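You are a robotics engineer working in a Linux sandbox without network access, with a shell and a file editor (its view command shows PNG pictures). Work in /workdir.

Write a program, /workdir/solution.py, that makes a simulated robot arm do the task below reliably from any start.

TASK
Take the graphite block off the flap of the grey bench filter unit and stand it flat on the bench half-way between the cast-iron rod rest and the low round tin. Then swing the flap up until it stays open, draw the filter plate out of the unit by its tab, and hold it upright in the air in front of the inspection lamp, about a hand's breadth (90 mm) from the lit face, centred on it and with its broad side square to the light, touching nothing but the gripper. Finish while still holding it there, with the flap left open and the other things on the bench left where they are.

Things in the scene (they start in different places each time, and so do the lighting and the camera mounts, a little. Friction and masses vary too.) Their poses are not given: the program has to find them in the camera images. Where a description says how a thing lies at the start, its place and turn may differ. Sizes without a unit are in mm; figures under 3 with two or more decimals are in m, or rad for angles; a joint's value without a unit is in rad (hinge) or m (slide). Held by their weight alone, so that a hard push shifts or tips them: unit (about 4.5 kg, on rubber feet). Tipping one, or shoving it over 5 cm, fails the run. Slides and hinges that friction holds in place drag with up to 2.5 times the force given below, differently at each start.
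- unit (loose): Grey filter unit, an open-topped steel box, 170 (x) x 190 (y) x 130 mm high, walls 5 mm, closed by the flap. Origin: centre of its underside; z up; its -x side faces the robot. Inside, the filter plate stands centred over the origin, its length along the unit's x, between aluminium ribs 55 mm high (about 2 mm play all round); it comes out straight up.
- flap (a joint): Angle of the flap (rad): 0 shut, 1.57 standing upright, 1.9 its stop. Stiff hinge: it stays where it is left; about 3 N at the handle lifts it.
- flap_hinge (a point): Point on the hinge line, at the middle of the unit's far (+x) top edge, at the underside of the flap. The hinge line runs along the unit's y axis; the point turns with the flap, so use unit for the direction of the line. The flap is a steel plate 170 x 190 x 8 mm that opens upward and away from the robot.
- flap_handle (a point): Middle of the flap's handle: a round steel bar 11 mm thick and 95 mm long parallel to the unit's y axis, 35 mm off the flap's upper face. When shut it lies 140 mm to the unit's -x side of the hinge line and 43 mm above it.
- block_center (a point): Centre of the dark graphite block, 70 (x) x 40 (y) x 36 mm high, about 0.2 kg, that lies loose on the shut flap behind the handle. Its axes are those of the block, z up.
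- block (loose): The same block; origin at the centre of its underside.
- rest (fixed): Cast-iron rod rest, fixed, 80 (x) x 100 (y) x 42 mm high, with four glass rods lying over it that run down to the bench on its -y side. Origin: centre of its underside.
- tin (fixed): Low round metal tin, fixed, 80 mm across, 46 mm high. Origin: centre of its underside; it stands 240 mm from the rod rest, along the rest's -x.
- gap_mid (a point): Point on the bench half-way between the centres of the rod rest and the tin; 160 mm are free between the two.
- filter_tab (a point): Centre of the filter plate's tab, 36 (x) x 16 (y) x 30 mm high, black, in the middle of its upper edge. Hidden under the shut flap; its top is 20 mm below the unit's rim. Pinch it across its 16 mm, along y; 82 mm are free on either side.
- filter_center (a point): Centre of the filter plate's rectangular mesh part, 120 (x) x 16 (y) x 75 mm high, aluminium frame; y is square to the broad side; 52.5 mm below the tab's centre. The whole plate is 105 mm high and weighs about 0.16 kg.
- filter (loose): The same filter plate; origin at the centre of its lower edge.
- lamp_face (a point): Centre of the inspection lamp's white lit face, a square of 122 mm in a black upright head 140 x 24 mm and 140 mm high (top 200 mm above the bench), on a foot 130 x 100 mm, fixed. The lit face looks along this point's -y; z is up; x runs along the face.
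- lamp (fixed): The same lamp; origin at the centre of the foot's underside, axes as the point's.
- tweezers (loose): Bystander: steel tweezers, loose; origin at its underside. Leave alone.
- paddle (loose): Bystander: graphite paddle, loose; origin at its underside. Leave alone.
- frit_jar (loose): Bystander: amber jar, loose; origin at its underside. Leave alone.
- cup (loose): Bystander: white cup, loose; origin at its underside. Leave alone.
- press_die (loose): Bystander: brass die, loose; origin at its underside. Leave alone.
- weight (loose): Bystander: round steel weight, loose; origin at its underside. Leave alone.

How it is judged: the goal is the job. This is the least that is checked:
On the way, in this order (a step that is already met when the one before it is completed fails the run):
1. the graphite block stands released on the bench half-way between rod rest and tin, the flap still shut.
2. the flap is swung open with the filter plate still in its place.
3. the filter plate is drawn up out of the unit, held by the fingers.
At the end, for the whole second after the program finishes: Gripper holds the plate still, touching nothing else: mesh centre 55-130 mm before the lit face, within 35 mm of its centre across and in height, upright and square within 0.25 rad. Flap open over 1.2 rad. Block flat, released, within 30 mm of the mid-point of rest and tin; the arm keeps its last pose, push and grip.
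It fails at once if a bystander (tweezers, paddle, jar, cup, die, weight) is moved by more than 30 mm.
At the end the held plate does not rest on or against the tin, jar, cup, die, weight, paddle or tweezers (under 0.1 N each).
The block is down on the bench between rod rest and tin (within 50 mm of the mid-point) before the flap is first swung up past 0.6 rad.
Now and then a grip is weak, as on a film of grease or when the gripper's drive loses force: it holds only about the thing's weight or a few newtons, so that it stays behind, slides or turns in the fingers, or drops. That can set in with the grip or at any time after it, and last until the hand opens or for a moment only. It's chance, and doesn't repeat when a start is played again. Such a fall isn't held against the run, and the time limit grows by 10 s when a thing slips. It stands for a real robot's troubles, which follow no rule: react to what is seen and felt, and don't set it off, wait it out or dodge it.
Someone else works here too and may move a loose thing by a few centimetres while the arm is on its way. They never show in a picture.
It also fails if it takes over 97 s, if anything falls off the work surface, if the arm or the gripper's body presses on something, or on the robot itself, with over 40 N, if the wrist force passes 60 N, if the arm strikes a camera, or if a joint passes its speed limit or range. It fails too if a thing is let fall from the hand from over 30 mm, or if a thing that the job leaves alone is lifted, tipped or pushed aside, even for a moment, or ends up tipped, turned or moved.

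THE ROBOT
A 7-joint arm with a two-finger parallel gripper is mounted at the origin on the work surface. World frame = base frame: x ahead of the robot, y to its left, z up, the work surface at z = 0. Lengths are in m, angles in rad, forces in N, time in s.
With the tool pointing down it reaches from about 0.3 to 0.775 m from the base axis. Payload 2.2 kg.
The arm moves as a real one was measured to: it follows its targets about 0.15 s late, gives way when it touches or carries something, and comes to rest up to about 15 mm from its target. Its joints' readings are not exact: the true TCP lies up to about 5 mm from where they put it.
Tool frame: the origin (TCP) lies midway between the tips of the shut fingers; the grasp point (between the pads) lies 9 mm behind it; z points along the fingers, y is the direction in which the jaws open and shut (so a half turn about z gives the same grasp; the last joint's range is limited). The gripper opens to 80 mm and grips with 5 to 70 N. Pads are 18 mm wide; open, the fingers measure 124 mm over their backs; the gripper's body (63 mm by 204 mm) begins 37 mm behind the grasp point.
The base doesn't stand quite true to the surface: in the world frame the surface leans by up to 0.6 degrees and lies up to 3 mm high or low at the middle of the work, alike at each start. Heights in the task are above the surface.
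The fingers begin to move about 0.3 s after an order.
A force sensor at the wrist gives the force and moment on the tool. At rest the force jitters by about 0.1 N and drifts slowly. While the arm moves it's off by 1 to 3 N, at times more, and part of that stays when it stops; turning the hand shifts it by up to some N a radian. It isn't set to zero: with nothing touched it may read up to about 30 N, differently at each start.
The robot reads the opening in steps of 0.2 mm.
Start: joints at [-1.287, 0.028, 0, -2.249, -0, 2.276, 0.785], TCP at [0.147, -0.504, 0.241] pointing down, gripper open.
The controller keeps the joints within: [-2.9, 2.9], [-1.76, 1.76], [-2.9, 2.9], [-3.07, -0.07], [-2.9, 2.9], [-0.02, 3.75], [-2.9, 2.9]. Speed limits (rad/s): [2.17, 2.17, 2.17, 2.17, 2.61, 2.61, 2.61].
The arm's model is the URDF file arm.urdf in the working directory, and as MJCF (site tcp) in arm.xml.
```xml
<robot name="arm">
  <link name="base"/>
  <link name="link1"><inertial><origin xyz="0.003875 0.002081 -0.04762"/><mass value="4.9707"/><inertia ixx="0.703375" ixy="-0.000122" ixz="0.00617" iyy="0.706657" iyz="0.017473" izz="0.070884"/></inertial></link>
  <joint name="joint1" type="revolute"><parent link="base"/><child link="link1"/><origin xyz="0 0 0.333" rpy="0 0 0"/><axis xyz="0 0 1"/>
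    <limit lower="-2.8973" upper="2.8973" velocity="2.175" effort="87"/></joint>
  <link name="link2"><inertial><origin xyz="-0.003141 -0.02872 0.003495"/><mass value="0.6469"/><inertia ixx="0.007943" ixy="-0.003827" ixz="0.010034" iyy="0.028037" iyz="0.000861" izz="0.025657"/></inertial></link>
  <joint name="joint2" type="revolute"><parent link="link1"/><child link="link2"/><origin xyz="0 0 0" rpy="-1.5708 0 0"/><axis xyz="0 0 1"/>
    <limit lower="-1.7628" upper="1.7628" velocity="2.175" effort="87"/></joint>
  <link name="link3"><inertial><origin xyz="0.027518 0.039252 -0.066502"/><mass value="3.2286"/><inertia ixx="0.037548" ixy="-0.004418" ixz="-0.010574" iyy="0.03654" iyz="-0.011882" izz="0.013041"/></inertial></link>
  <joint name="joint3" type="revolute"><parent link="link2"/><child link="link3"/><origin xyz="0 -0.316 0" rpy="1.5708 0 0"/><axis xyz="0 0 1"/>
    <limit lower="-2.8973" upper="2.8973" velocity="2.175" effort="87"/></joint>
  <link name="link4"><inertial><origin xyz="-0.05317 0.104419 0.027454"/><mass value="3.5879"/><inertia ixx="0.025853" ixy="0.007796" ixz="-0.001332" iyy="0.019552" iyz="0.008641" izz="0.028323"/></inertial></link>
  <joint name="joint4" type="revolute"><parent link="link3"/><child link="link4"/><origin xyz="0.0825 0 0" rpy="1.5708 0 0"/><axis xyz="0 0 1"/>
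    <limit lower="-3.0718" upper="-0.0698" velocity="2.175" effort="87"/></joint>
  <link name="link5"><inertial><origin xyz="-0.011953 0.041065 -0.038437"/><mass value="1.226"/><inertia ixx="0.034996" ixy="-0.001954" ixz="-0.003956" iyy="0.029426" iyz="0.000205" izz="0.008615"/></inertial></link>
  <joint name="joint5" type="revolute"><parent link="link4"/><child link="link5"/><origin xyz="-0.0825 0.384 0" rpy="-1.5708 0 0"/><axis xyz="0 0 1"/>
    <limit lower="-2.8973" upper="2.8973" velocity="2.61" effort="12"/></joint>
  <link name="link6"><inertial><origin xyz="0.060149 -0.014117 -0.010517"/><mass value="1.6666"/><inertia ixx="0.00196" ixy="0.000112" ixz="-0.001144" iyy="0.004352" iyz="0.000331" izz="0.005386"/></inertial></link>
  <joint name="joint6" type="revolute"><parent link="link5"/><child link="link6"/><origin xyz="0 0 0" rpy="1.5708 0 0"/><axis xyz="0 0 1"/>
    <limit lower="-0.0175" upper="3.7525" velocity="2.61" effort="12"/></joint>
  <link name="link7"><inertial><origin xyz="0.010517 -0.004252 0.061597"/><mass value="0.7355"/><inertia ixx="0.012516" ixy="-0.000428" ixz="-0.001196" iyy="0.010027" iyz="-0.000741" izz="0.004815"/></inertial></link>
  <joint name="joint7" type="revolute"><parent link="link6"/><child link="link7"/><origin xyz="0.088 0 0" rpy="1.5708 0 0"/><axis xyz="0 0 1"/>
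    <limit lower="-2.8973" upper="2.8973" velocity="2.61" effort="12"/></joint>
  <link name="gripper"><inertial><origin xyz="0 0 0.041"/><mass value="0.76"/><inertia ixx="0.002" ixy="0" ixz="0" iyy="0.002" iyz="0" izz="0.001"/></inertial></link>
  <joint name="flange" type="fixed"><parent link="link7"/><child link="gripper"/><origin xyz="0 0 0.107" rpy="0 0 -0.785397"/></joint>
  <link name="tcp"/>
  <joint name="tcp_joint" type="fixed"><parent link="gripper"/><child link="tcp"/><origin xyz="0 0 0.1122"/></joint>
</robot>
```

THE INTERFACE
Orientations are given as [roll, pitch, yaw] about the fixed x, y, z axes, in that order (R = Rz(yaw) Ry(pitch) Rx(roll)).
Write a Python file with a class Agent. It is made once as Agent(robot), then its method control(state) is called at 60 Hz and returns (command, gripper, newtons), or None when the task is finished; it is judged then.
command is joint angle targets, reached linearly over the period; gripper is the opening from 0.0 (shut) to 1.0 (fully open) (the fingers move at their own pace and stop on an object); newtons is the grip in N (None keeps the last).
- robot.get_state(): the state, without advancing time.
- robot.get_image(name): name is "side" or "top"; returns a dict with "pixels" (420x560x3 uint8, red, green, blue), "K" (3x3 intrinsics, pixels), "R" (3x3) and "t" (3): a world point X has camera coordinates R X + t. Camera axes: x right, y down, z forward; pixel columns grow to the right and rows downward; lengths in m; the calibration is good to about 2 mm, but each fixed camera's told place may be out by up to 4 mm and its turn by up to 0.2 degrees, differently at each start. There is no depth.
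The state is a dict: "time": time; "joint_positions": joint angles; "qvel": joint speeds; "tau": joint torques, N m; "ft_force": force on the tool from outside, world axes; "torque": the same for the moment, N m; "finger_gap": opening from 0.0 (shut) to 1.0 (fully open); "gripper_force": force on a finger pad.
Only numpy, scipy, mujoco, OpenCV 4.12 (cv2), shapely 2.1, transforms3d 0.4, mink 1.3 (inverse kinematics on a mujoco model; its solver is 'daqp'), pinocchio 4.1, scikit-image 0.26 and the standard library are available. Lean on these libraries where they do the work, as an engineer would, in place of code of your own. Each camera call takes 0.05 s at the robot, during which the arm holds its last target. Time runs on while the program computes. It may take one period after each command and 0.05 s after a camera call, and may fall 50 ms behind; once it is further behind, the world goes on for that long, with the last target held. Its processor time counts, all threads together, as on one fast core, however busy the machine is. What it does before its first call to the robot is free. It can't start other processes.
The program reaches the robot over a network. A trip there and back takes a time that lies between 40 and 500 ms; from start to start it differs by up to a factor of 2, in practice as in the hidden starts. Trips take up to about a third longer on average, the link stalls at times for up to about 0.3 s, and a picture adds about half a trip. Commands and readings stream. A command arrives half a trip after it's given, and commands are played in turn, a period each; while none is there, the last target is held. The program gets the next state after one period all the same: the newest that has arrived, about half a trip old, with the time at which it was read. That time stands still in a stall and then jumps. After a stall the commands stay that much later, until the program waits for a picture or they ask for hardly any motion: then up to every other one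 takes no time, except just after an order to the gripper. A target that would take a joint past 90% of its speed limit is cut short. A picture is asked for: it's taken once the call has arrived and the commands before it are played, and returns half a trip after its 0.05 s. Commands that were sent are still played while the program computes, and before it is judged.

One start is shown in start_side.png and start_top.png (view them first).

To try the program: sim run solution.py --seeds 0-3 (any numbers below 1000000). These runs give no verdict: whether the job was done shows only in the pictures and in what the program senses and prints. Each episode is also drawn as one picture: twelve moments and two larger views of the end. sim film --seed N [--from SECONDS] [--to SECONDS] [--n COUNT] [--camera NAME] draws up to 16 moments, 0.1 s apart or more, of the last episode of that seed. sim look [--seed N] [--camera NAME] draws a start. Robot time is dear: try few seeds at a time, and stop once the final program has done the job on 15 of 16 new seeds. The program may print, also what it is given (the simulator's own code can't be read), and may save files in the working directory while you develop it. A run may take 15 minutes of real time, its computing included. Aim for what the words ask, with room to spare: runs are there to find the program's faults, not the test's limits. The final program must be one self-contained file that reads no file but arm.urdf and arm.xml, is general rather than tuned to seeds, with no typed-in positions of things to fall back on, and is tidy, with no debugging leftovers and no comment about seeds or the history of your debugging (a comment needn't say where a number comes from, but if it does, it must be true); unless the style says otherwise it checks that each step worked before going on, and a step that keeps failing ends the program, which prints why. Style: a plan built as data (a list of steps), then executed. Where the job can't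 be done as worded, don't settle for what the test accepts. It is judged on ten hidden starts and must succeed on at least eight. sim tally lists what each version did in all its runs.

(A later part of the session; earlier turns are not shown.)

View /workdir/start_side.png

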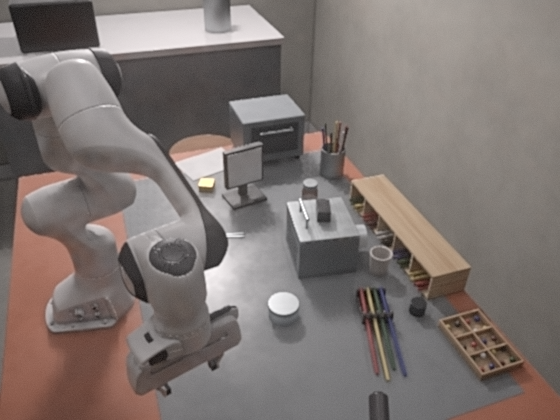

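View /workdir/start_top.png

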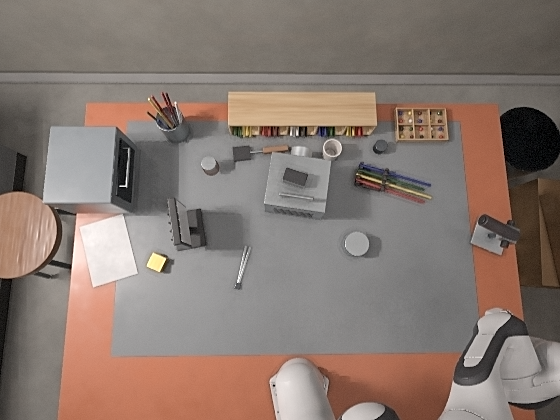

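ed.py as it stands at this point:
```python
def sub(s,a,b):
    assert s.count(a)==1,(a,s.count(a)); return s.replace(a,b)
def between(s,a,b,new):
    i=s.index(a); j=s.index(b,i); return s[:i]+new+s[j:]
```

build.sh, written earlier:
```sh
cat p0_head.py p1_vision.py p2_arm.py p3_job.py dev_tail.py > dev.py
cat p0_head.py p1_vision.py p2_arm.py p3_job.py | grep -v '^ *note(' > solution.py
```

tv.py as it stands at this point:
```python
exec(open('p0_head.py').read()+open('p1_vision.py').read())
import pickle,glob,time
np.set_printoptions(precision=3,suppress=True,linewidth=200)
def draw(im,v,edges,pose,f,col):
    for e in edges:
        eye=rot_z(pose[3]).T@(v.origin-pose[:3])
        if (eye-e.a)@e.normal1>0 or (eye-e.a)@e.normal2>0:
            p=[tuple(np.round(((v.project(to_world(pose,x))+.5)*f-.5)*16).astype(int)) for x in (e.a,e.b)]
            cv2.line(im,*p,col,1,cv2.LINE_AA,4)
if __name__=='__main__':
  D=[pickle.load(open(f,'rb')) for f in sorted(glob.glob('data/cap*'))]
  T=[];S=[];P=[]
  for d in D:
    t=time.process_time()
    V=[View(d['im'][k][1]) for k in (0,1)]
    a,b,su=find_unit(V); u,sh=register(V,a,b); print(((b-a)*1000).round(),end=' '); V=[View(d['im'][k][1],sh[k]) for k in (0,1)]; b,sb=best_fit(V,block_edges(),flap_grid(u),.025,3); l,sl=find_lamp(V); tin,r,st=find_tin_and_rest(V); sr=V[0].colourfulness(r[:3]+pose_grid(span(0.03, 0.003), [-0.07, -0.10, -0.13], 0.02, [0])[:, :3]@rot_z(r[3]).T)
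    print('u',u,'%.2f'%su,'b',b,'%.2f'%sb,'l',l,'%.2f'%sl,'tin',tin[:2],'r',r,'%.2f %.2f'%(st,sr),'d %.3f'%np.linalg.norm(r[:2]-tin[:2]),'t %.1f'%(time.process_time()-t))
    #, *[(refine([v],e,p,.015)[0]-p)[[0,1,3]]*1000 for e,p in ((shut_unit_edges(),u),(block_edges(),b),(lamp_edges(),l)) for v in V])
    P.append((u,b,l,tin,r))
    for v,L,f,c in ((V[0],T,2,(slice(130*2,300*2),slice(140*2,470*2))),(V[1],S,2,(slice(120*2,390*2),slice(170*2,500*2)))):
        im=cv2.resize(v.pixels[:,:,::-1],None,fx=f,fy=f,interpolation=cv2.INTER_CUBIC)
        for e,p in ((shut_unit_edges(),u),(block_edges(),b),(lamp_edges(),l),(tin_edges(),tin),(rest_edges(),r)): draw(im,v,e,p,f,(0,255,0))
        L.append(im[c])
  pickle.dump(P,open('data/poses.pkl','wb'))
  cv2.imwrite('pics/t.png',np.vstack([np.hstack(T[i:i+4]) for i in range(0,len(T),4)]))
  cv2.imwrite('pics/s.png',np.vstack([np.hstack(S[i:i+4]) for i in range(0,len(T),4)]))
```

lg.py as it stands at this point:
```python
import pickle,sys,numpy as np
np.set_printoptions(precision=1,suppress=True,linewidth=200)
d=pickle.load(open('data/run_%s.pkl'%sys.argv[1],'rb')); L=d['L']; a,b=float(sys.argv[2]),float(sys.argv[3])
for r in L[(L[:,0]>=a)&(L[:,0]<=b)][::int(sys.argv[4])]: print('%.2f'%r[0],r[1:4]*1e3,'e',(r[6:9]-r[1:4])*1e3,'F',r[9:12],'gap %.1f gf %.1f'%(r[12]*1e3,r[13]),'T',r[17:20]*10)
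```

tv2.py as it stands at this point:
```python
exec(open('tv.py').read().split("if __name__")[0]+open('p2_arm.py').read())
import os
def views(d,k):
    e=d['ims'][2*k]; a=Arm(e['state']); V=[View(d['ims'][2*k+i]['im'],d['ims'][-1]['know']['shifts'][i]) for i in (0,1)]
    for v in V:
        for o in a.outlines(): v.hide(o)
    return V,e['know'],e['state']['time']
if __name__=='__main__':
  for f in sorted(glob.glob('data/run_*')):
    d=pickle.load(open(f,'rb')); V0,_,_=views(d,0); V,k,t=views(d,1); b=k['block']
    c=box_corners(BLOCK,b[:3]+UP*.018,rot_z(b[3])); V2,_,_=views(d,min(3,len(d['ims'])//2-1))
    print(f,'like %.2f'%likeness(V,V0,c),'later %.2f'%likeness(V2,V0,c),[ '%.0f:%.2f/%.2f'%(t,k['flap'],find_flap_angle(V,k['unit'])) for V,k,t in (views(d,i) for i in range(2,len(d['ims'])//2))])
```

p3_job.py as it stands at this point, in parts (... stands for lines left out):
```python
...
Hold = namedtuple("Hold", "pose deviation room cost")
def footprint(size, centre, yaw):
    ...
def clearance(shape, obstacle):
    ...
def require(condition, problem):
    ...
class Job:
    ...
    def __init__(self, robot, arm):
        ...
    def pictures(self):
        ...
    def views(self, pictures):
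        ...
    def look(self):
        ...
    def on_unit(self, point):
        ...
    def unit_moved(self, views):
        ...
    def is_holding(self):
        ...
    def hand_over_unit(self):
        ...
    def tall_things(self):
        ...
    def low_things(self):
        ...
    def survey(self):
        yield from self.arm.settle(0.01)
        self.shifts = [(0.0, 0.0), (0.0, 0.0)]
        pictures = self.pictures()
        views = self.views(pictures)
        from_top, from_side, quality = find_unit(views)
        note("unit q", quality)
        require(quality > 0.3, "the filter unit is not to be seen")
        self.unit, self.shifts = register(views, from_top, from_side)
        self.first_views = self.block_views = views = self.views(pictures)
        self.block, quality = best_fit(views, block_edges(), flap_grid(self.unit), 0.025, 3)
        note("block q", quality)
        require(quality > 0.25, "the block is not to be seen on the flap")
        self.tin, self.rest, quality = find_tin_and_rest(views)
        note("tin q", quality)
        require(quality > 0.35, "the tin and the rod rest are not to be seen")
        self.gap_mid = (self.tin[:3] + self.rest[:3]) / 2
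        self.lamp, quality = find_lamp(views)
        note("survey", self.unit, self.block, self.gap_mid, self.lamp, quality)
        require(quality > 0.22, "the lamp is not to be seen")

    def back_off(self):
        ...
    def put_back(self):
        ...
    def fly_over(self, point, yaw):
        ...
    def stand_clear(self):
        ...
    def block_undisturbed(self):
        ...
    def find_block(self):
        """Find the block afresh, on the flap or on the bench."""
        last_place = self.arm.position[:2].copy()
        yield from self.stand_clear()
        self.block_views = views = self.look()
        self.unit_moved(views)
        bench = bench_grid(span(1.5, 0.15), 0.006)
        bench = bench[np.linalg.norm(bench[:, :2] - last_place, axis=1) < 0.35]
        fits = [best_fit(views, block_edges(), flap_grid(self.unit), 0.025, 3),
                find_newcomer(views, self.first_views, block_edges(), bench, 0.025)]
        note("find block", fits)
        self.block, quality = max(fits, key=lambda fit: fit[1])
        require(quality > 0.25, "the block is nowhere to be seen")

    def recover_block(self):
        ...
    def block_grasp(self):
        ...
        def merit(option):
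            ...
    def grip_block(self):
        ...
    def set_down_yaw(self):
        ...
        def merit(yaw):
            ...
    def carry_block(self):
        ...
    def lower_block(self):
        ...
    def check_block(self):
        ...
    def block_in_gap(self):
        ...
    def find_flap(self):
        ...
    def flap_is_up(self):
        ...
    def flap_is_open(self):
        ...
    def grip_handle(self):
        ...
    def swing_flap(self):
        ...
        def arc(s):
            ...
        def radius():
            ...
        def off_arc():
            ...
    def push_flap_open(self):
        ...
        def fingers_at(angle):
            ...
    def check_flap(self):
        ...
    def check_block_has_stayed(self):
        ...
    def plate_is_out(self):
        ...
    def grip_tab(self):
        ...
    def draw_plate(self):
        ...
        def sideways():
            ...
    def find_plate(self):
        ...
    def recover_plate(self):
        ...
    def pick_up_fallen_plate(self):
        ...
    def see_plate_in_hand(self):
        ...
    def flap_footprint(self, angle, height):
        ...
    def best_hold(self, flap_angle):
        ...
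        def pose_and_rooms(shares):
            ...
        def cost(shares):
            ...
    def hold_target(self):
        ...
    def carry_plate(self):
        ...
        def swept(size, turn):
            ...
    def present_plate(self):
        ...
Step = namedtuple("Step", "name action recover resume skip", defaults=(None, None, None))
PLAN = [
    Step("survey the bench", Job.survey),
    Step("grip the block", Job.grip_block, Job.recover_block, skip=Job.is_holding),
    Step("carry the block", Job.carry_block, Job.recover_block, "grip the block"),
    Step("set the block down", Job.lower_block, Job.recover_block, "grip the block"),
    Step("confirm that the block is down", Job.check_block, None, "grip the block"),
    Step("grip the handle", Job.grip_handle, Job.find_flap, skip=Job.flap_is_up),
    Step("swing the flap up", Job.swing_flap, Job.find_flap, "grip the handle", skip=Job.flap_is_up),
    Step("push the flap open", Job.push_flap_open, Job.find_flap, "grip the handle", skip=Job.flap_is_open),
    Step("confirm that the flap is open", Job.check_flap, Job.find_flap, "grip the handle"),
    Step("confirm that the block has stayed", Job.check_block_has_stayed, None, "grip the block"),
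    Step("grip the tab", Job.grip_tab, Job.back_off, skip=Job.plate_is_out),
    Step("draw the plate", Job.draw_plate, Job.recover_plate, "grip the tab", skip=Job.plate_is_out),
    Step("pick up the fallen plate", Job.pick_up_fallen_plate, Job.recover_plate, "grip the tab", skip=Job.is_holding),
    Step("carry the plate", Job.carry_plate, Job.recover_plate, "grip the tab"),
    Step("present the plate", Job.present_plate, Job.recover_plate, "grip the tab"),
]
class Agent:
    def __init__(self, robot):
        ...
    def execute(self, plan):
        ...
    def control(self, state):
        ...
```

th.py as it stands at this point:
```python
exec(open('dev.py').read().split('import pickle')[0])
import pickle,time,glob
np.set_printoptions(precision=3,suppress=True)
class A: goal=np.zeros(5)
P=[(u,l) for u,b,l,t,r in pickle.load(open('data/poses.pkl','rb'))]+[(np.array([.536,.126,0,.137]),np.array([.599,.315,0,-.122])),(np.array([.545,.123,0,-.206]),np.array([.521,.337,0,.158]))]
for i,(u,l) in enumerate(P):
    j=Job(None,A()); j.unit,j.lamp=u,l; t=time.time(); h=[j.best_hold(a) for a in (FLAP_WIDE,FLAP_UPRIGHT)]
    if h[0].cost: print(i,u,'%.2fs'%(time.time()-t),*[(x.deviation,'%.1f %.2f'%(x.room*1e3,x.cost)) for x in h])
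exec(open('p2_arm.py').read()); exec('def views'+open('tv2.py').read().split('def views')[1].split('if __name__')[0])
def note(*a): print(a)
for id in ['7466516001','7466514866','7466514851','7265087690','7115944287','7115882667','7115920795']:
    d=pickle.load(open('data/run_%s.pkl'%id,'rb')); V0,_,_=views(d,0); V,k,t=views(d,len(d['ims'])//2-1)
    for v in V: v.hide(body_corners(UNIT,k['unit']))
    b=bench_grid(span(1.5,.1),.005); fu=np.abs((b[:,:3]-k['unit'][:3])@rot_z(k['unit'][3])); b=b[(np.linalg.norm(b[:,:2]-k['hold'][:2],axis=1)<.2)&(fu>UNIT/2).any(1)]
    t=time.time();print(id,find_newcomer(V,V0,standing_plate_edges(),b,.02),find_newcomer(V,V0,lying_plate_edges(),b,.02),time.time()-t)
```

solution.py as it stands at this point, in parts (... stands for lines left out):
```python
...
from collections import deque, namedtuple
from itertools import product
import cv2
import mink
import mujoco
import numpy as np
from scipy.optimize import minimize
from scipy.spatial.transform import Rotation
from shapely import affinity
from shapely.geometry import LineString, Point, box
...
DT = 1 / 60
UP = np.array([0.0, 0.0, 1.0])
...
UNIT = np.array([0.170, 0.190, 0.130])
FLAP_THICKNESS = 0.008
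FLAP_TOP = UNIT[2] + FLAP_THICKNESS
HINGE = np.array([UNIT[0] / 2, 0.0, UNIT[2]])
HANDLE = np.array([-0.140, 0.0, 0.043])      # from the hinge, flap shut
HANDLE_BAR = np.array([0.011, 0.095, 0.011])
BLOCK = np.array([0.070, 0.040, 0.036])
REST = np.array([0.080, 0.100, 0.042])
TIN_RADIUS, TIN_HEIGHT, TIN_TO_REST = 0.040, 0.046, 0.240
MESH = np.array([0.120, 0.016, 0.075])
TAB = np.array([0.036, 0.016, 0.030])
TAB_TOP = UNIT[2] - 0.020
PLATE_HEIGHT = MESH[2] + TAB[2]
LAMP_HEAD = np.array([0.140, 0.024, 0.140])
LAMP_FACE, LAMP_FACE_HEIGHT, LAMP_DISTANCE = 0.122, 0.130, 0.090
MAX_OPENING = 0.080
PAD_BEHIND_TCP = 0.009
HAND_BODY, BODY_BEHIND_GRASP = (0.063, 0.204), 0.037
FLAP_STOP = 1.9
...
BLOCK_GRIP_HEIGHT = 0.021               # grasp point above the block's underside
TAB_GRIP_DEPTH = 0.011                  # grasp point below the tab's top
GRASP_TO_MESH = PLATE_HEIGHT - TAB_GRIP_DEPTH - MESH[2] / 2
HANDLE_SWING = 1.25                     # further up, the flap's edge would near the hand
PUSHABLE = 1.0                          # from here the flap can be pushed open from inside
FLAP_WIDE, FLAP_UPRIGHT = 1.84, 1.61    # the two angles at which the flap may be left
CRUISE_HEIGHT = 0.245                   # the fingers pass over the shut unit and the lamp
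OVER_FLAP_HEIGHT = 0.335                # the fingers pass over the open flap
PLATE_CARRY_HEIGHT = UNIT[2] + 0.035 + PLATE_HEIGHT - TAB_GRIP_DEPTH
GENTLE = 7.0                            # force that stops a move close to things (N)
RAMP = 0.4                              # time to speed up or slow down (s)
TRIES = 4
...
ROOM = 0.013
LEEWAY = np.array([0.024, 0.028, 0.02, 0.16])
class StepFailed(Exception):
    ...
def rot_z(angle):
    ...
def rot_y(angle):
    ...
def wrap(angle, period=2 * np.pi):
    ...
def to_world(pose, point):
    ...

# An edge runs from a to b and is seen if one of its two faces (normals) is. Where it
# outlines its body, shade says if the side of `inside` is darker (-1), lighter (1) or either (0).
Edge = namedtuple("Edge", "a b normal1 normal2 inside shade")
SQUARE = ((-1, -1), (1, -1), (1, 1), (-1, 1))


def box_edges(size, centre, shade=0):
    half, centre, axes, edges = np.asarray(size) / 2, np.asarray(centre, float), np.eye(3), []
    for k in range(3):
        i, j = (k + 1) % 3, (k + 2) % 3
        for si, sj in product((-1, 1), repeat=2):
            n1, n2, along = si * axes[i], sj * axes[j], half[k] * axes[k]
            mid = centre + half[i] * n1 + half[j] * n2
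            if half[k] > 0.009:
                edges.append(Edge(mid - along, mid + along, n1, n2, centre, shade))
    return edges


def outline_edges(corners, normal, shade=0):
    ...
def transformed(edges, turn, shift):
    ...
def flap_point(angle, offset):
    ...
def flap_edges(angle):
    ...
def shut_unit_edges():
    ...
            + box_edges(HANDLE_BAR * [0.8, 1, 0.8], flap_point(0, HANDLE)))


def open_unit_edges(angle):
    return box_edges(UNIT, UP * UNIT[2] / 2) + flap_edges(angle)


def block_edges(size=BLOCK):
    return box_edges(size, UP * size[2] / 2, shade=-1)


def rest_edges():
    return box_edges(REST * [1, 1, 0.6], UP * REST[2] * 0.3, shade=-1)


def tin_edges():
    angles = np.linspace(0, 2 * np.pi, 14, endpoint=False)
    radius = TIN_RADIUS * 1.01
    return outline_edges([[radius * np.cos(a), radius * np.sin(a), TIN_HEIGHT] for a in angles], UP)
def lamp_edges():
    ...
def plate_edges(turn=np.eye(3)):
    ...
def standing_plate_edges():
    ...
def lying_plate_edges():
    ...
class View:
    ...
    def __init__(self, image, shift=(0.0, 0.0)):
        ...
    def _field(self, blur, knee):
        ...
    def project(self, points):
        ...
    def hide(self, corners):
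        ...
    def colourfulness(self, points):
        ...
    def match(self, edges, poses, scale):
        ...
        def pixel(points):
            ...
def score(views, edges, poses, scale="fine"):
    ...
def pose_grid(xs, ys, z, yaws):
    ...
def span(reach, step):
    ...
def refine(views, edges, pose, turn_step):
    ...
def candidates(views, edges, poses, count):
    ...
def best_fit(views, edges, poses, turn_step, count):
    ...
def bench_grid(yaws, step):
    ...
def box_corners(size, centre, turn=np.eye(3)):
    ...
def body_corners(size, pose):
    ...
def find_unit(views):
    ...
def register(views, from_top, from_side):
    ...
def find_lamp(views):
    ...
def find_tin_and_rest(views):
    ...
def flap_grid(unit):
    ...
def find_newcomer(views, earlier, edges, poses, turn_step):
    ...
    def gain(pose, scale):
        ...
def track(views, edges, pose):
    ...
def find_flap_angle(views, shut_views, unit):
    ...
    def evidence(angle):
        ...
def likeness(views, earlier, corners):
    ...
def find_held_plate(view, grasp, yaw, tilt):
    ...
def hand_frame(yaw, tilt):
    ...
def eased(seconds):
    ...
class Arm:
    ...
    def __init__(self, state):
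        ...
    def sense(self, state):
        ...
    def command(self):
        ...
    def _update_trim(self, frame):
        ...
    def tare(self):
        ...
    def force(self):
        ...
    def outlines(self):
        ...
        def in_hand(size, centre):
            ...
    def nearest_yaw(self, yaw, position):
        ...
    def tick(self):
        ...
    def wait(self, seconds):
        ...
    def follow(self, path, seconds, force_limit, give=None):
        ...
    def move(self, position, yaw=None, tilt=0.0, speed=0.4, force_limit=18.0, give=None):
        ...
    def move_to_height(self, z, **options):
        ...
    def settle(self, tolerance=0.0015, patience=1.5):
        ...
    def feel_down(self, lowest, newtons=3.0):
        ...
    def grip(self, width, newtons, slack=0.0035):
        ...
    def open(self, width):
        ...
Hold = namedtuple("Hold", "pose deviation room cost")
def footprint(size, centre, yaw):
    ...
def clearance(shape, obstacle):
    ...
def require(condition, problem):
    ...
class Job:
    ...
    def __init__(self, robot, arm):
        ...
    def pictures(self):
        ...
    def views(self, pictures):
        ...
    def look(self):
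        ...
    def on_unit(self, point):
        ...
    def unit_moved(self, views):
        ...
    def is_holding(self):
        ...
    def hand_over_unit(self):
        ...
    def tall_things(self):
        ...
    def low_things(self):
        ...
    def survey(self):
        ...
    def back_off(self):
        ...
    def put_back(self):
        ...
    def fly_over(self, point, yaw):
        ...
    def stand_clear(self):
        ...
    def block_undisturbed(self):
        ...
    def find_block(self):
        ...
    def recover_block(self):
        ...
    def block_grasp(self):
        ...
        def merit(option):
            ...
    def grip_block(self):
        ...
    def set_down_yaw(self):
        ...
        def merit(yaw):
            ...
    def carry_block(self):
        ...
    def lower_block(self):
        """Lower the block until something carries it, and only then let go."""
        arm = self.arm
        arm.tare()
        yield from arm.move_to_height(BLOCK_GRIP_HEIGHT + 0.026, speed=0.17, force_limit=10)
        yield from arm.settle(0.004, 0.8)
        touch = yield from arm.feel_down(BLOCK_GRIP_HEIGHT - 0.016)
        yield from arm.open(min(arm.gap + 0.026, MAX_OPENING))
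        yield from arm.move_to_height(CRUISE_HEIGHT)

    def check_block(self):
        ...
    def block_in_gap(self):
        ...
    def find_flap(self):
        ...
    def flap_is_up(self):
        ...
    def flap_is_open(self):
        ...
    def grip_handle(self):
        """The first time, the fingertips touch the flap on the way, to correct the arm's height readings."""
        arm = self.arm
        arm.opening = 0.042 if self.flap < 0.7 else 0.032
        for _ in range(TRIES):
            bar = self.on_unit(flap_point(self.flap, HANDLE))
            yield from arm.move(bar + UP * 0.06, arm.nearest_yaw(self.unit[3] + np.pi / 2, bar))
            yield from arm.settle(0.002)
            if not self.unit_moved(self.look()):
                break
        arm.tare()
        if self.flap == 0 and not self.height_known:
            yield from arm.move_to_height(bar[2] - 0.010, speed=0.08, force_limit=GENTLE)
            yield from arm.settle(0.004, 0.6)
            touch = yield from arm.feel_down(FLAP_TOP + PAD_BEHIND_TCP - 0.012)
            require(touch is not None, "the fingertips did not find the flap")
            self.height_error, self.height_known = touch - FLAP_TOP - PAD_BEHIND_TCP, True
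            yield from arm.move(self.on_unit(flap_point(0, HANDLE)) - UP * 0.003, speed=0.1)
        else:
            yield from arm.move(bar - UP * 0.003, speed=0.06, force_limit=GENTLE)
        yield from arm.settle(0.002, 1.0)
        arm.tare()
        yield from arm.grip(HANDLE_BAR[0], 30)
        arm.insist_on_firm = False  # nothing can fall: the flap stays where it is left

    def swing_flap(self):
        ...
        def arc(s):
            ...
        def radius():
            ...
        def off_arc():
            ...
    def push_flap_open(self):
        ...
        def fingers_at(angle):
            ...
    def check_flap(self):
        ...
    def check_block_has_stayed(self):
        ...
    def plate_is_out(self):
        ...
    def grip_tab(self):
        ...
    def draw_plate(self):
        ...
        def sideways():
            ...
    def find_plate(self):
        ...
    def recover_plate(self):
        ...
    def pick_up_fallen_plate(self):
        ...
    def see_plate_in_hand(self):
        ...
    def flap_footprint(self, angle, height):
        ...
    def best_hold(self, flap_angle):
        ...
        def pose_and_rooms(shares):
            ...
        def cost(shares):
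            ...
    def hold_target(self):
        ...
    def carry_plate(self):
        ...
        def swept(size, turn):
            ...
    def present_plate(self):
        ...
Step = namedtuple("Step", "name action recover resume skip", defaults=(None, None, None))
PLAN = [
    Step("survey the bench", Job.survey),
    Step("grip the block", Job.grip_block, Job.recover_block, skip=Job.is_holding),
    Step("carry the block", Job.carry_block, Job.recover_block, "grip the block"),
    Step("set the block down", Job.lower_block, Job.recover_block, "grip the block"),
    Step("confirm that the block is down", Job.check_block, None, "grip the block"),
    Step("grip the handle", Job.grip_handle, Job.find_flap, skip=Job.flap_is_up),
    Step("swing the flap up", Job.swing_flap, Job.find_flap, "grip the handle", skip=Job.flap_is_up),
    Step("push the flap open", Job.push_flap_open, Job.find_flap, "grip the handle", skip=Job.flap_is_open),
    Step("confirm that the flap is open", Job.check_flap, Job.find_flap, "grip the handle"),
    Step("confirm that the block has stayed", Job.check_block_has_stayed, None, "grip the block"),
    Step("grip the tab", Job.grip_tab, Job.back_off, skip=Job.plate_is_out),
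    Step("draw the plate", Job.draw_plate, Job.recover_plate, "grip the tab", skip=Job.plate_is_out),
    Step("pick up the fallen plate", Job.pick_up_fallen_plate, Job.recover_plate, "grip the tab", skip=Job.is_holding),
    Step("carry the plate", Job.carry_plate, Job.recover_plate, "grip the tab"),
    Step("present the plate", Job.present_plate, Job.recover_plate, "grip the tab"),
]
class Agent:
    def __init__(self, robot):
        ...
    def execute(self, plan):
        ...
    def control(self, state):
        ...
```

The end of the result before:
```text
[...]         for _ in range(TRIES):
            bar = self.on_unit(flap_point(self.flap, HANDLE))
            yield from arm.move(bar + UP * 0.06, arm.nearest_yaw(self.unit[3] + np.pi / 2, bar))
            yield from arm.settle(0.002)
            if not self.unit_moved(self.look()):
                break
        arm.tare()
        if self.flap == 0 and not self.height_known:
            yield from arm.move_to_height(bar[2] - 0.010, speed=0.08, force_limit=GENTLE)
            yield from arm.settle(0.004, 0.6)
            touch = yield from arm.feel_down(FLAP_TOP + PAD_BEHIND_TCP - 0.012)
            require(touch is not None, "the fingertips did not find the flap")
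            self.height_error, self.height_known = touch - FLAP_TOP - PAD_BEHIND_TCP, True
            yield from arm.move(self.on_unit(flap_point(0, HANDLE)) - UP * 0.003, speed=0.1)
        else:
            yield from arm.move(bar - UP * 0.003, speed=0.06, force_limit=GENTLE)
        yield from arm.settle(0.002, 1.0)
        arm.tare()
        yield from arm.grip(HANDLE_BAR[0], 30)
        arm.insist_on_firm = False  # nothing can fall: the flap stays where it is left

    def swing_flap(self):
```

```bash
cd /workdir; python - <<'E'
from ed import *
s=open('p3_job.py').read()
s=sub(s,'''        touch = yield from arm.feel_down(BLOCK_GRIP_HEIGHT - 0.016)
        note("touch bench", touch)
''','''        yield from arm.feel_down(BLOCK_GRIP_HEIGHT - 0.016)
''')
s=sub(s,'''require(touch is not None, "the''','''require(touch is not None and touch < FLAP_TOP + PAD_BEHIND_TCP + 0.012,
                    "the''')
open('p3_job.py','w').write(s)
s=open('p1_vision.py').read()
s=sub(s,'''def block_edges(size=BLOCK):
    return box_edges(size, UP * size[2] / 2, shade=-1)''','''def block_edges():
    return box_edges(BLOCK, UP * BLOCK[2] / 2, shade=-1)''')
s=sub(s,'''def box_edges(size, centre, shade=0):
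''','''def box_edges(size, centre, shade=0):
    """A box's edges, without those that are too short to be seen."""
''')
s=sub(s,'''def rest_edges():
''','''def rest_edges():
    """The rest's dark lower part; its top is hidden by the rods."""
''')
open('p1_vision.py','w').write(s)
E
sh build.sh; md5sum solution.py; sim run solution.py --seeds 2001-2008
```

```text
1e525b6a75d19efaaf62fab934fcf33c  solution.py
seed 2001: ran (58.12 s, 1.74 s of it while the program computed)
  peaks (forces smoothed over 0.04 s; joint_speed as a share of its limit): {'wrist_N': 18.1, 'joint_speed': 0.75}
  printed:
    Done: the filter plate is held in front of the lamp.
seed 2002: ran (54.57 s, 1.95 s of it while the program computed)
  peaks (forces smoothed over 0.04 s; joint_speed as a share of its limit): {'wrist_N': 10.9, 'joint_speed': 0.56}
  printed:
    Done: the filter plate is held in front of the lamp.
seed 2003: ran (56.8 s, 1.78 s of it while the program computed)
  peaks (forces smoothed over 0.04 s; joint_speed as a share of its limit): {'wrist_N': 16.75, 'joint_speed': 0.56}
  printed:
    Done: the filter plate is held in front of the lamp.
seed 2004: ran (56.88 s, 1.77 s of it while the program computed)
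  peaks (forces smoothed over 0.04 s; joint_speed as a share of its limit): {'wrist_N': 15.55, 'joint_speed': 0.55}
  printed:
    Done: the filter plate is held in front of the lamp.
seed 2005: ran (58.81 s, 2.25 s of it while the program computed)
  peaks (forces smoothed over 0.04 s; joint_speed as a share of its limit): {'wrist_N': 17.19, 'joint_speed': 0.54}
  printed:
    Done: the filter plate is held in front of the lamp.
seed 2006: ran (58.73 s, 2.21 s of it while the program computed)
  peaks (forces smoothed over 0.04 s; joint_speed as a share of its limit): {'wrist_N': 8.96, 'joint_speed': 0.55}
  printed:
    Done: the filter plate is held in front of the lamp.
seed 2007: ran (51.3 s, 1.52 s of it while the program computed)
  peaks (forces smoothed over 0.04 s; joint_speed as a share of its limit): {'wrist_N': 10.71, 'joint_speed': 0.55}
  printed:
    Done: the filter plate is held in front of the lamp.
seed 2008: ran (49.5 s, 2.12 s of it while the program computed)
  peaks (forces smoothed over 0.04 s; joint_speed as a share of its limit): {'wrist_N': 5.67, 'joint_speed': 0.74}
  printed:
    Could not confirm that the block is down: the block is not half-way between the rod rest and the tin.
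    Could not grip the block: the fingers closed to 0 mm, not 70 mm.
    Could not grip the block: the fingers closed to 0 mm, not 70 mm.
    Could not grip the block: the fingers closed to 0 mm, not 70 mm.
    Could not grip the block: the fingers closed to 0 mm, not 70 mm.
    Giving up after 4 tries.
seed 2001 drawn, picture: /workdir/pics/film_73_2001.png
seed 2002 drawn, picture: /workdir/pics/film_73_2002.png
seed 2003 drawn, picture: /workdir/pics/film_73_2003.png
seed 2004 drawn, picture: /workdir/pics/film_73_2004.png
seed 2005 drawn, picture: /workdir/pics/film_73_2005.png
seed 2006 drawn, picture: /workdir/pics/film_73_2006.png
seed 2007 drawn, picture: /workdir/pics/film_73_2007.png
seed 2008 drawn, picture: /workdir/pics/film_73_2008.png
8 run
```

View /workdir/pics/film_73_2008.png

```bash
cd /workdir; sed 's/^    Step("grip the handle".*/    Step("end", lambda j: 1\/0),/; s/^TRIES = 4/TRIES = 1/' dev.py > dev2.py; sim run dev2.py --seeds 2008 | grep -v STEP
```

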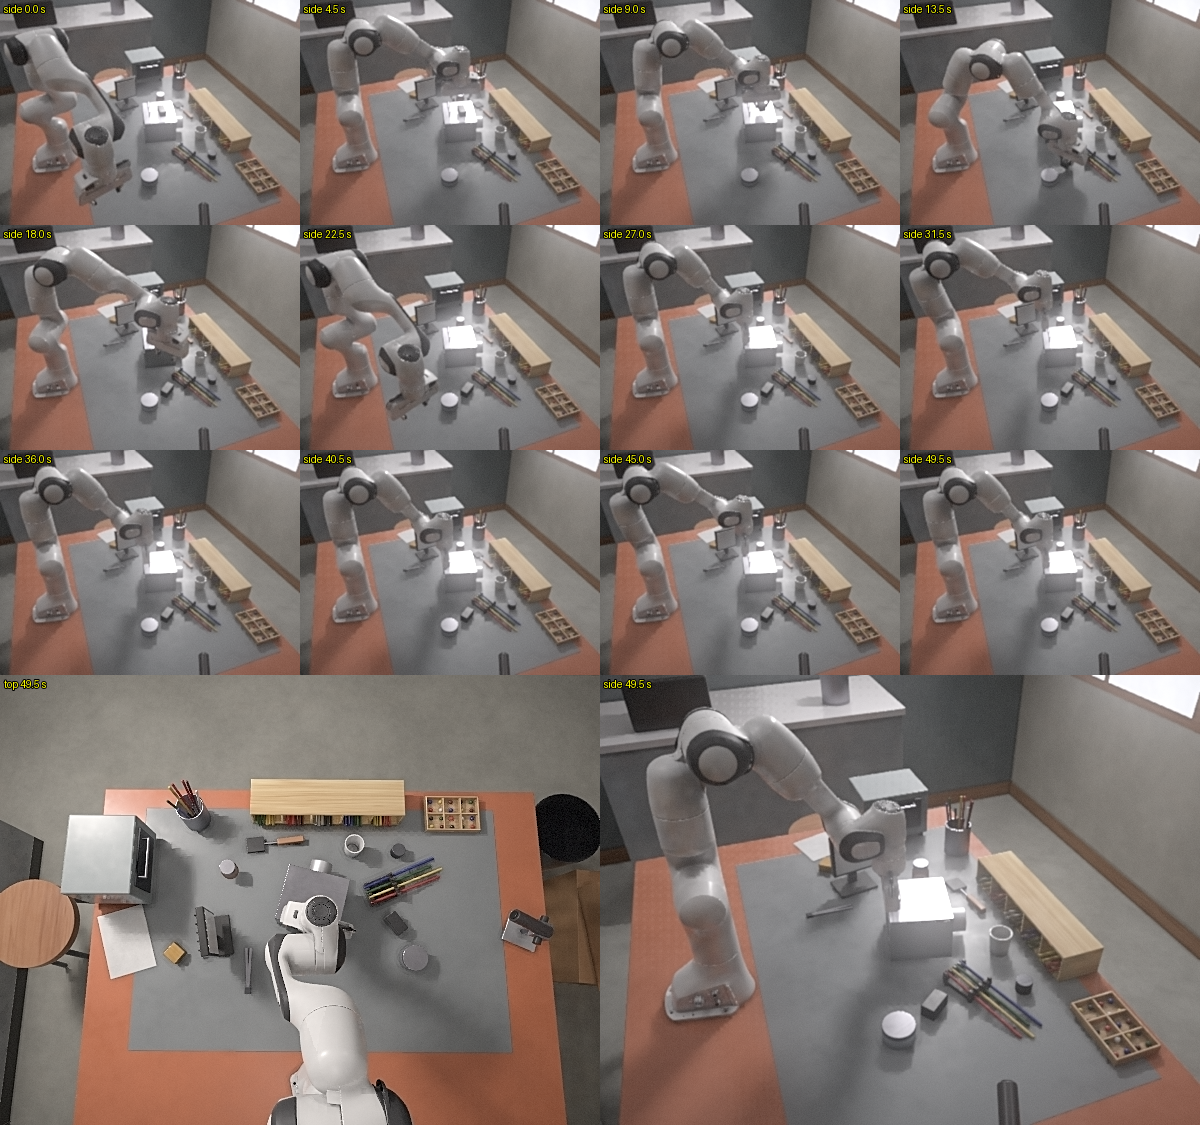

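```text
seed 2008: ran (23.07 s, 1.88 s of it while the program computed)
  peaks (forces smoothed over 0.04 s; joint_speed as a share of its limit): {'wrist_N': 5.54, 'joint_speed': 0.74}
  printed:
    id 8088171454
    0.0 unit q 0.465
    0.0 block q 0.504
    0.0 tin q 0.540
    0.0 survey [ 0.539  0.029  0.    -0.24 ] [0.546 0.008 0.138 1.387] [ 0.478 -0.247  0.   ] [0.434 0.324 0.    0.18 ] 0.428
    0.0 grasp 0.000 0.000 0.066 0.008
    18.3 placed [-0.019 -0.038  0.     0.795] 0.319
    20.8 unit [ 0.539  0.029  0.    -0.24 ] False
    20.8 find block [(array([0.458, 0.022, 0.138, 1.333]), np.float64(0.3802826935671298)), (array([ 0.458, -0.279,  0.   ,  0.58 ]), np.float64(0.3159136763763143))]
    Could not confirm that the block is down: the block is not half-way between the rod rest and the tin.
    Giving up after 1 tries.
seed 2008 drawn, picture: /workdir/pics/film_74_2008.png
1 run
```

```bash
cd /workdir; cat > tb.py <<'E'
exec(open('dev.py').read().split('import pickle')[0]); exec('def views'+open('tv2.py').read().split('def views')[1].split('if __name__')[0])
import pickle,glob
np.set_printoptions(precision=0,suppress=True,linewidth=200)
dark=box_edges(BLOCK,UP*.018,-1); free=box_edges(BLOCK,UP*.018,0)
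M={'dark':dark,'both':dark+free,'top':[e._replace(shade=0) if e.a[2]>.03 and e.b[2]>.03 else e for e in dark]}
M['d+top']=M['top']+dark
for f in sorted(glob.glob('data/run_*'))[9:]:
    d=pickle.load(open(f,'rb')); N=d['notes']; T=[d['ims'][2*k]['state']['time'] for k in range(len(d['ims'])//2)]
    V0,_,_=views(d,0); k0=d['ims'][2]['know']
    for v in V0: v.hide(body_corners(BLOCK+.006,k0['block']))
    for n in N:
        t=float(n.split()[0]); k=int(np.argmin(abs(np.array(T)-t)))
        if ' placed' in n:
            V,kn,_=views(d,k); g=d['L'][np.argmin(abs(d['L'][:,0]-t))][4]
            ex=np.r_[kn['gap_mid'],g]; ar=ex+pose_grid(span(0.05, 0.005), span(0.05, 0.005), 0, span(0.15, 0.15))
            print(f[9:19],'placed',*['%s %s %.2f |'%(m,(p-ex)[:2]*1e3,q) for m in M for p,q in [best_fit(V,M[m],ar,.025,3)]])
        if 'find block' in n:
            V,kn,_=views(d,k); b=bench_grid(span(1.5,.15),.006); b=b[np.linalg.norm(b[:,:2]-kn['gap_mid'][:2],axis=1)<.3]
            print(f[9:19],'FIND  ',*['%s %s %.2f fl %.2f |'%(m,(p[:3]-kn['gap_mid'])[:2]*1e3,q,find_newcomer(V,V0,M[m],flap_grid(kn['unit']),.025)[1]) for m in M for p,q in [find_newcomer(V,V0,M[m],b,.025)]])
E
python tb.py
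```

```text
7115882667 FIND   dark [-39. 115.] 0.60 fl 0.11 | both [-39. 115.] 0.62 fl 0.10 | top [-39. 115.] 0.58 fl 0.08 | d+top [-39. 115.] 0.62 fl 0.08 |
7115882667 placed dark [-15. -40.] 0.57 | both [-15. -40.] 0.59 | top [-15. -40.] 0.54 | d+top [-15. -40.] 0.59 |
7115882667 FIND   dark [ 5. -6.] 0.61 fl 0.13 | both [ 4. -5.] 0.62 fl 0.10 | top [ 4. -5.] 0.61 fl 0.09 | d+top [ 4. -5.] 0.63 fl 0.09 |
7115893734 FIND   dark [-59. 154.] 0.55 fl 0.10 | both [-59. 155.] 0.54 fl 0.11 | top [-60. 155.] 0.50 fl 0.11 | d+top [-59. 155.] 0.54 fl 0.10 |
7115920795 FIND   dark [12. 50.] 0.48 fl 0.12 | both [12. 51.] 0.50 fl 0.11 | top [12. 52.] 0.46 fl 0.12 | d+top [12. 51.] 0.51 fl 0.12 |
7115920795 placed dark [ 1. -3.] 0.53 | both [ 1. -3.] 0.55 | top [ 1. -3.] 0.52 | d+top [ 1. -3.] 0.55 |
7115944287 FIND   dark [-63.  87.] 0.56 fl 0.07 | both [-63.  87.] 0.56 fl 0.09 | top [-63.  87.] 0.53 fl 0.07 | d+top [-63.  87.] 0.56 fl 0.06 |
7115944287 placed dark [ 1. -2.] 0.54 | both [ 1. -2.] 0.56 | top [ 1. -2.] 0.53 | d+top [ 1. -2.] 0.56 |
7221589585 placed dark [ 0. -3.] 0.50 | both [ 0. -2.] 0.53 | top [ 0. -2.] 0.50 | d+top [ 0. -3.] 0.53 |
7221644868 placed dark [-1. -5.] 0.32 | both [ 0. -3.] 0.37 | top [3. 3.] 0.38 | d+top [-1. -4.] 0.33 |
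7221644868 FIND   dark [0. 2.] 0.48 fl 0.09 | both [0. 3.] 0.48 fl 0.09 | top [2. 4.] 0.46 fl 0.10 | d+top [0. 3.] 0.48 fl 0.09 |
7221670676 placed dark [ -2. -39.] 0.34 | both [-3.  4.] 0.39 | top [-3.  3.] 0.45 | d+top [-2.  4.] 0.39 |
7221670676 FIND   dark [-4.  4.] 0.42 fl 0.08 | both [-4.  3.] 0.48 fl 0.09 | top [-4.  2.] 0.53 fl 0.08 | d+top [-4.  3.] 0.49 fl 0.08 |
7221673988 placed dark [-3. -3.] 0.53 | both [-3. -3.] 0.56 | top [-3. -4.] 0.53 | d+top [-3. -3.] 0.56 |
7263029690 placed dark [-6. -6.] 0.35 | both [-3. -4.] 0.36 | top [-2.  3.] 0.36 | d+top [-3. -4.] 0.36 |
7263029690 FIND   dark [-4. -0.] 0.50 fl 0.08 | both [-4.  1.] 0.48 fl 0.08 | top [-3.  4.] 0.47 fl 0.09 | d+top [-4.  1.] 0.49 fl 0.08 |
7265087690 placed dark [-1. -1.] 0.57 | both [-1. -1.] 0.59 | top [-0. -1.] 0.56 | d+top [-1. -1.] 0.59 |
7266196010 placed dark [-11. -38.] 0.56 | both [-11. -37.] 0.57 | top [-11. -36.] 0.54 | d+top [-11. -37.] 0.57 |
7272337136 placed dark [-15. -39.] 0.38 | both [-15. -39.] 0.40 | top [1. 3.] 0.48 | d+top [1. 3.] 0.45 |
7466514851 placed dark [-3. -4.] 0.55 | both [-3. -4.] 0.57 | top [-3. -4.] 0.53 | d+top [-3. -4.] 0.57 |
7466514866 placed dark [ 3. -5.] 0.54 | both [ 4. -5.] 0.58 | top [ 4. -4.] 0.56 | d+top [ 4. -4.] 0.58 |
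7466516001 placed dark [-2.  1.] 0.47 | both [-1.  2.] 0.53 | top [-1.  1.] 0.49 | d+top [-2.  1.] 0.51 |
Traceback (most recent call last):
  File "/workdir/tb.py", line 8, in <module>
    d=pickle.load(open(f,'rb')); N=d['notes']; T=[d['ims'][2*k]['state']['time'] for k in range(len(d['ims'])//2)]
ModuleNotFoundError: No module named 'program'
```

```bash
cd /workdir; sed -i "s/^import pickle,glob/import pickle,glob,sys; sys.modules['program']=sys.modules['__main__']/; s/\[9:\]:/[-5:]:/" tb.py; python tb.py
```

```text
7798335667 placed dark [-19. -31.] 0.44 | both [-19. -31.] 0.48 | top [-1.  1.] 0.48 | d+top [-19. -31.] 0.48 |
7798335667 FIND   dark [-1.  2.] 0.44 fl 0.07 | both [-1.  1.] 0.48 fl 0.08 | top [-1.  1.] 0.50 fl 0.09 | d+top [-1.  1.] 0.49 fl 0.09 |
7798338031 placed dark [-1. -5.] 0.57 | both [-1. -5.] 0.59 | top [ 0. -4.] 0.57 | d+top [ 0. -5.] 0.59 |
7845458894 placed dark [-11. -39.] 0.57 | both [-11. -38.] 0.59 | top [-10. -37.] 0.55 | d+top [-11. -38.] 0.59 |
7845458894 FIND   dark [ 5. -4.] 0.56 fl 0.06 | both [ 5. -4.] 0.58 fl 0.08 | top [ 5. -4.] 0.56 fl 0.09 | d+top [ 5. -4.] 0.59 fl 0.08 |
7845458895 placed dark [ 1. -1.] 0.56 | both [ 1. -1.] 0.58 | top [ 1. -0.] 0.56 | d+top [ 2. -1.] 0.59 |
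8088171454 placed dark [-19. -38.] 0.32 | both [1. 1.] 0.36 | top [1. 0.] 0.52 | d+top [1. 2.] 0.36 |
8088171454 FIND   dark [-20. -32.] 0.32 fl 0.11 | both [1. 0.] 0.48 fl 0.11 | top [1. 0.] 0.57 fl 0.10 | d+top [1. 0.] 0.50 fl 0.11 |
```

```bash
cd /workdir; python - <<'E'
from ed import *
s=open('p1_vision.py').read()
s=sub(s,'''    return box_edges(BLOCK, UP * BLOCK[2] / 2, shade=-1)''','''    """The block's sides are darker than what is behind them; its top, in glare, need not be."""
    edges = box_edges(BLOCK, UP * BLOCK[2] / 2, shade=-1)
    return [e._replace(shade=0) if min(e.a[2], e.b[2]) > BLOCK[2] / 2 else e for e in edges]''')
open('p1_vision.py','w').write(s)
s=open('p3_job.py').read()
s=sub(s,"self.first_views = self.block_views = views = self.views(pictures)","self.block_views = views = self.views(pictures)")
s=sub(s,'''"the block is not to be seen on the flap")
''','''"the block is not to be seen on the flap")
        self.first_views = self.views(pictures)  # the scene without the block, to compare with later
        for view in self.first_views:
            view.hide(body_corners(BLOCK + 0.006, self.block))
''')
s=sub(s,'''        fits = [best_fit(views, block_edges(), flap_grid(self.unit), 0.025, 3),
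                find_newcomer(views, self.first_views, block_edges(), bench, 0.025)]
''','''        fits = [find_newcomer(views, self.first_views, block_edges(), poses, 0.025)
                for poses in (flap_grid(self.unit), bench)]
''')
open('p3_job.py','w').write(s)
E
sh build.sh; cat > tc.py <<'E'
exec(open('dev.py').read().split('import pickle')[0]); exec('def views'+open('tv2.py').read().split('def views')[1].split('if __name__')[0])
import pickle,glob,sys; sys.modules['program']=sys.modules['__main__']
np.set_printoptions(precision=0,suppress=True,linewidth=200)
S=[]
for f,P in zip(sorted(glob.glob('data/cap*')),pickle.load(open('data/poses.pkl','rb'))):
    d=pickle.load(open(f,'rb')); V=[View(d['im'][k][1]) for k in (0,1)]; a,b,_=find_unit(V); u,sh=register(V,a,b); S.append(([View(d['im'][k][1],sh[k]) for k in (0,1)],u,P[1]))
for f in sorted(glob.glob('data/run_*'))[9:]:
    d=pickle.load(open(f,'rb')); k=d['ims'][2]['know']; S.append((views(d,0)[0],k['unit'],k['block']))
o=[]
for V,u,b in S:
    g=flap_grid(u); p,q=best_fit(V,block_edges(),g,.025,3); _,q2=best_fit(V,block_edges(),g[np.linalg.norm(g[:,:2]-b[:2],axis=1)>.03],.025,3)
    o.append('%.0fmm/%.2frad %.2f|%.2f'%(np.linalg.norm((p-b)[:2])*1e3,abs(wrap(p[3]-b[3],np.pi)),q,q2))
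print('; '.join(o))
E
python tc.py
```

```text
1mm/0.00rad 0.61|0.42; 0mm/0.00rad 0.62|0.39; 0mm/0.00rad 0.53|0.33; 0mm/0.00rad 0.62|0.32; 2mm/0.00rad 0.56|0.37; 0mm/0.01rad 0.66|0.35; 1mm/0.00rad 0.59|0.34; 0mm/0.00rad 0.64|0.35; 0mm/0.02rad 0.63|0.46; 0mm/0.00rad 0.59|0.36; 0mm/0.01rad 0.64|0.42; 0mm/0.01rad 0.60|0.38; 0mm/0.01rad 0.64|0.40; 1mm/0.01rad 0.63|0.24; 4mm/0.05rad 0.58|0.35; 1mm/0.00rad 0.59|0.36; 0mm/0.00rad 0.60|0.27; 0mm/0.02rad 0.62|0.39; 2mm/0.04rad 0.61|0.50; 2mm/0.01rad 0.52|0.34; 1mm/0.00rad 0.59|0.40; 1mm/0.03rad 0.54|0.33; 1mm/0.01rad 0.63|0.38; 0mm/0.00rad 0.63|0.38; 1mm/0.01rad 0.54|0.35; 0mm/0.03rad 0.59|0.34; 1mm/0.01rad 0.62|0.37; 2mm/0.05rad 0.58|0.36; 0mm/0.03rad 0.59|0.34; 1mm/0.01rad 0.56|0.35; 0mm/0.00rad 0.51|0.31; 1mm/0.02rad 0.59|0.37; 0mm/0.00rad 0.64|0.39; 0mm/0.00rad 0.65|0.37; 1mm/0.01rad 0.53|0.39; 1mm/0.03rad 0.60|0.36; 1mm/0.00rad 0.52|0.41; 0mm/0.00rad 0.66|0.43; 1mm/0.02rad 0.61|0.41; 1mm/0.01rad 0.60|0.30; 0mm/0.01rad 0.64|0.41; 1mm/0.01rad 0.53|0.39; 0mm/0.00rad 0.65|0.37; 1mm/0.00rad 0.48|0.38
```

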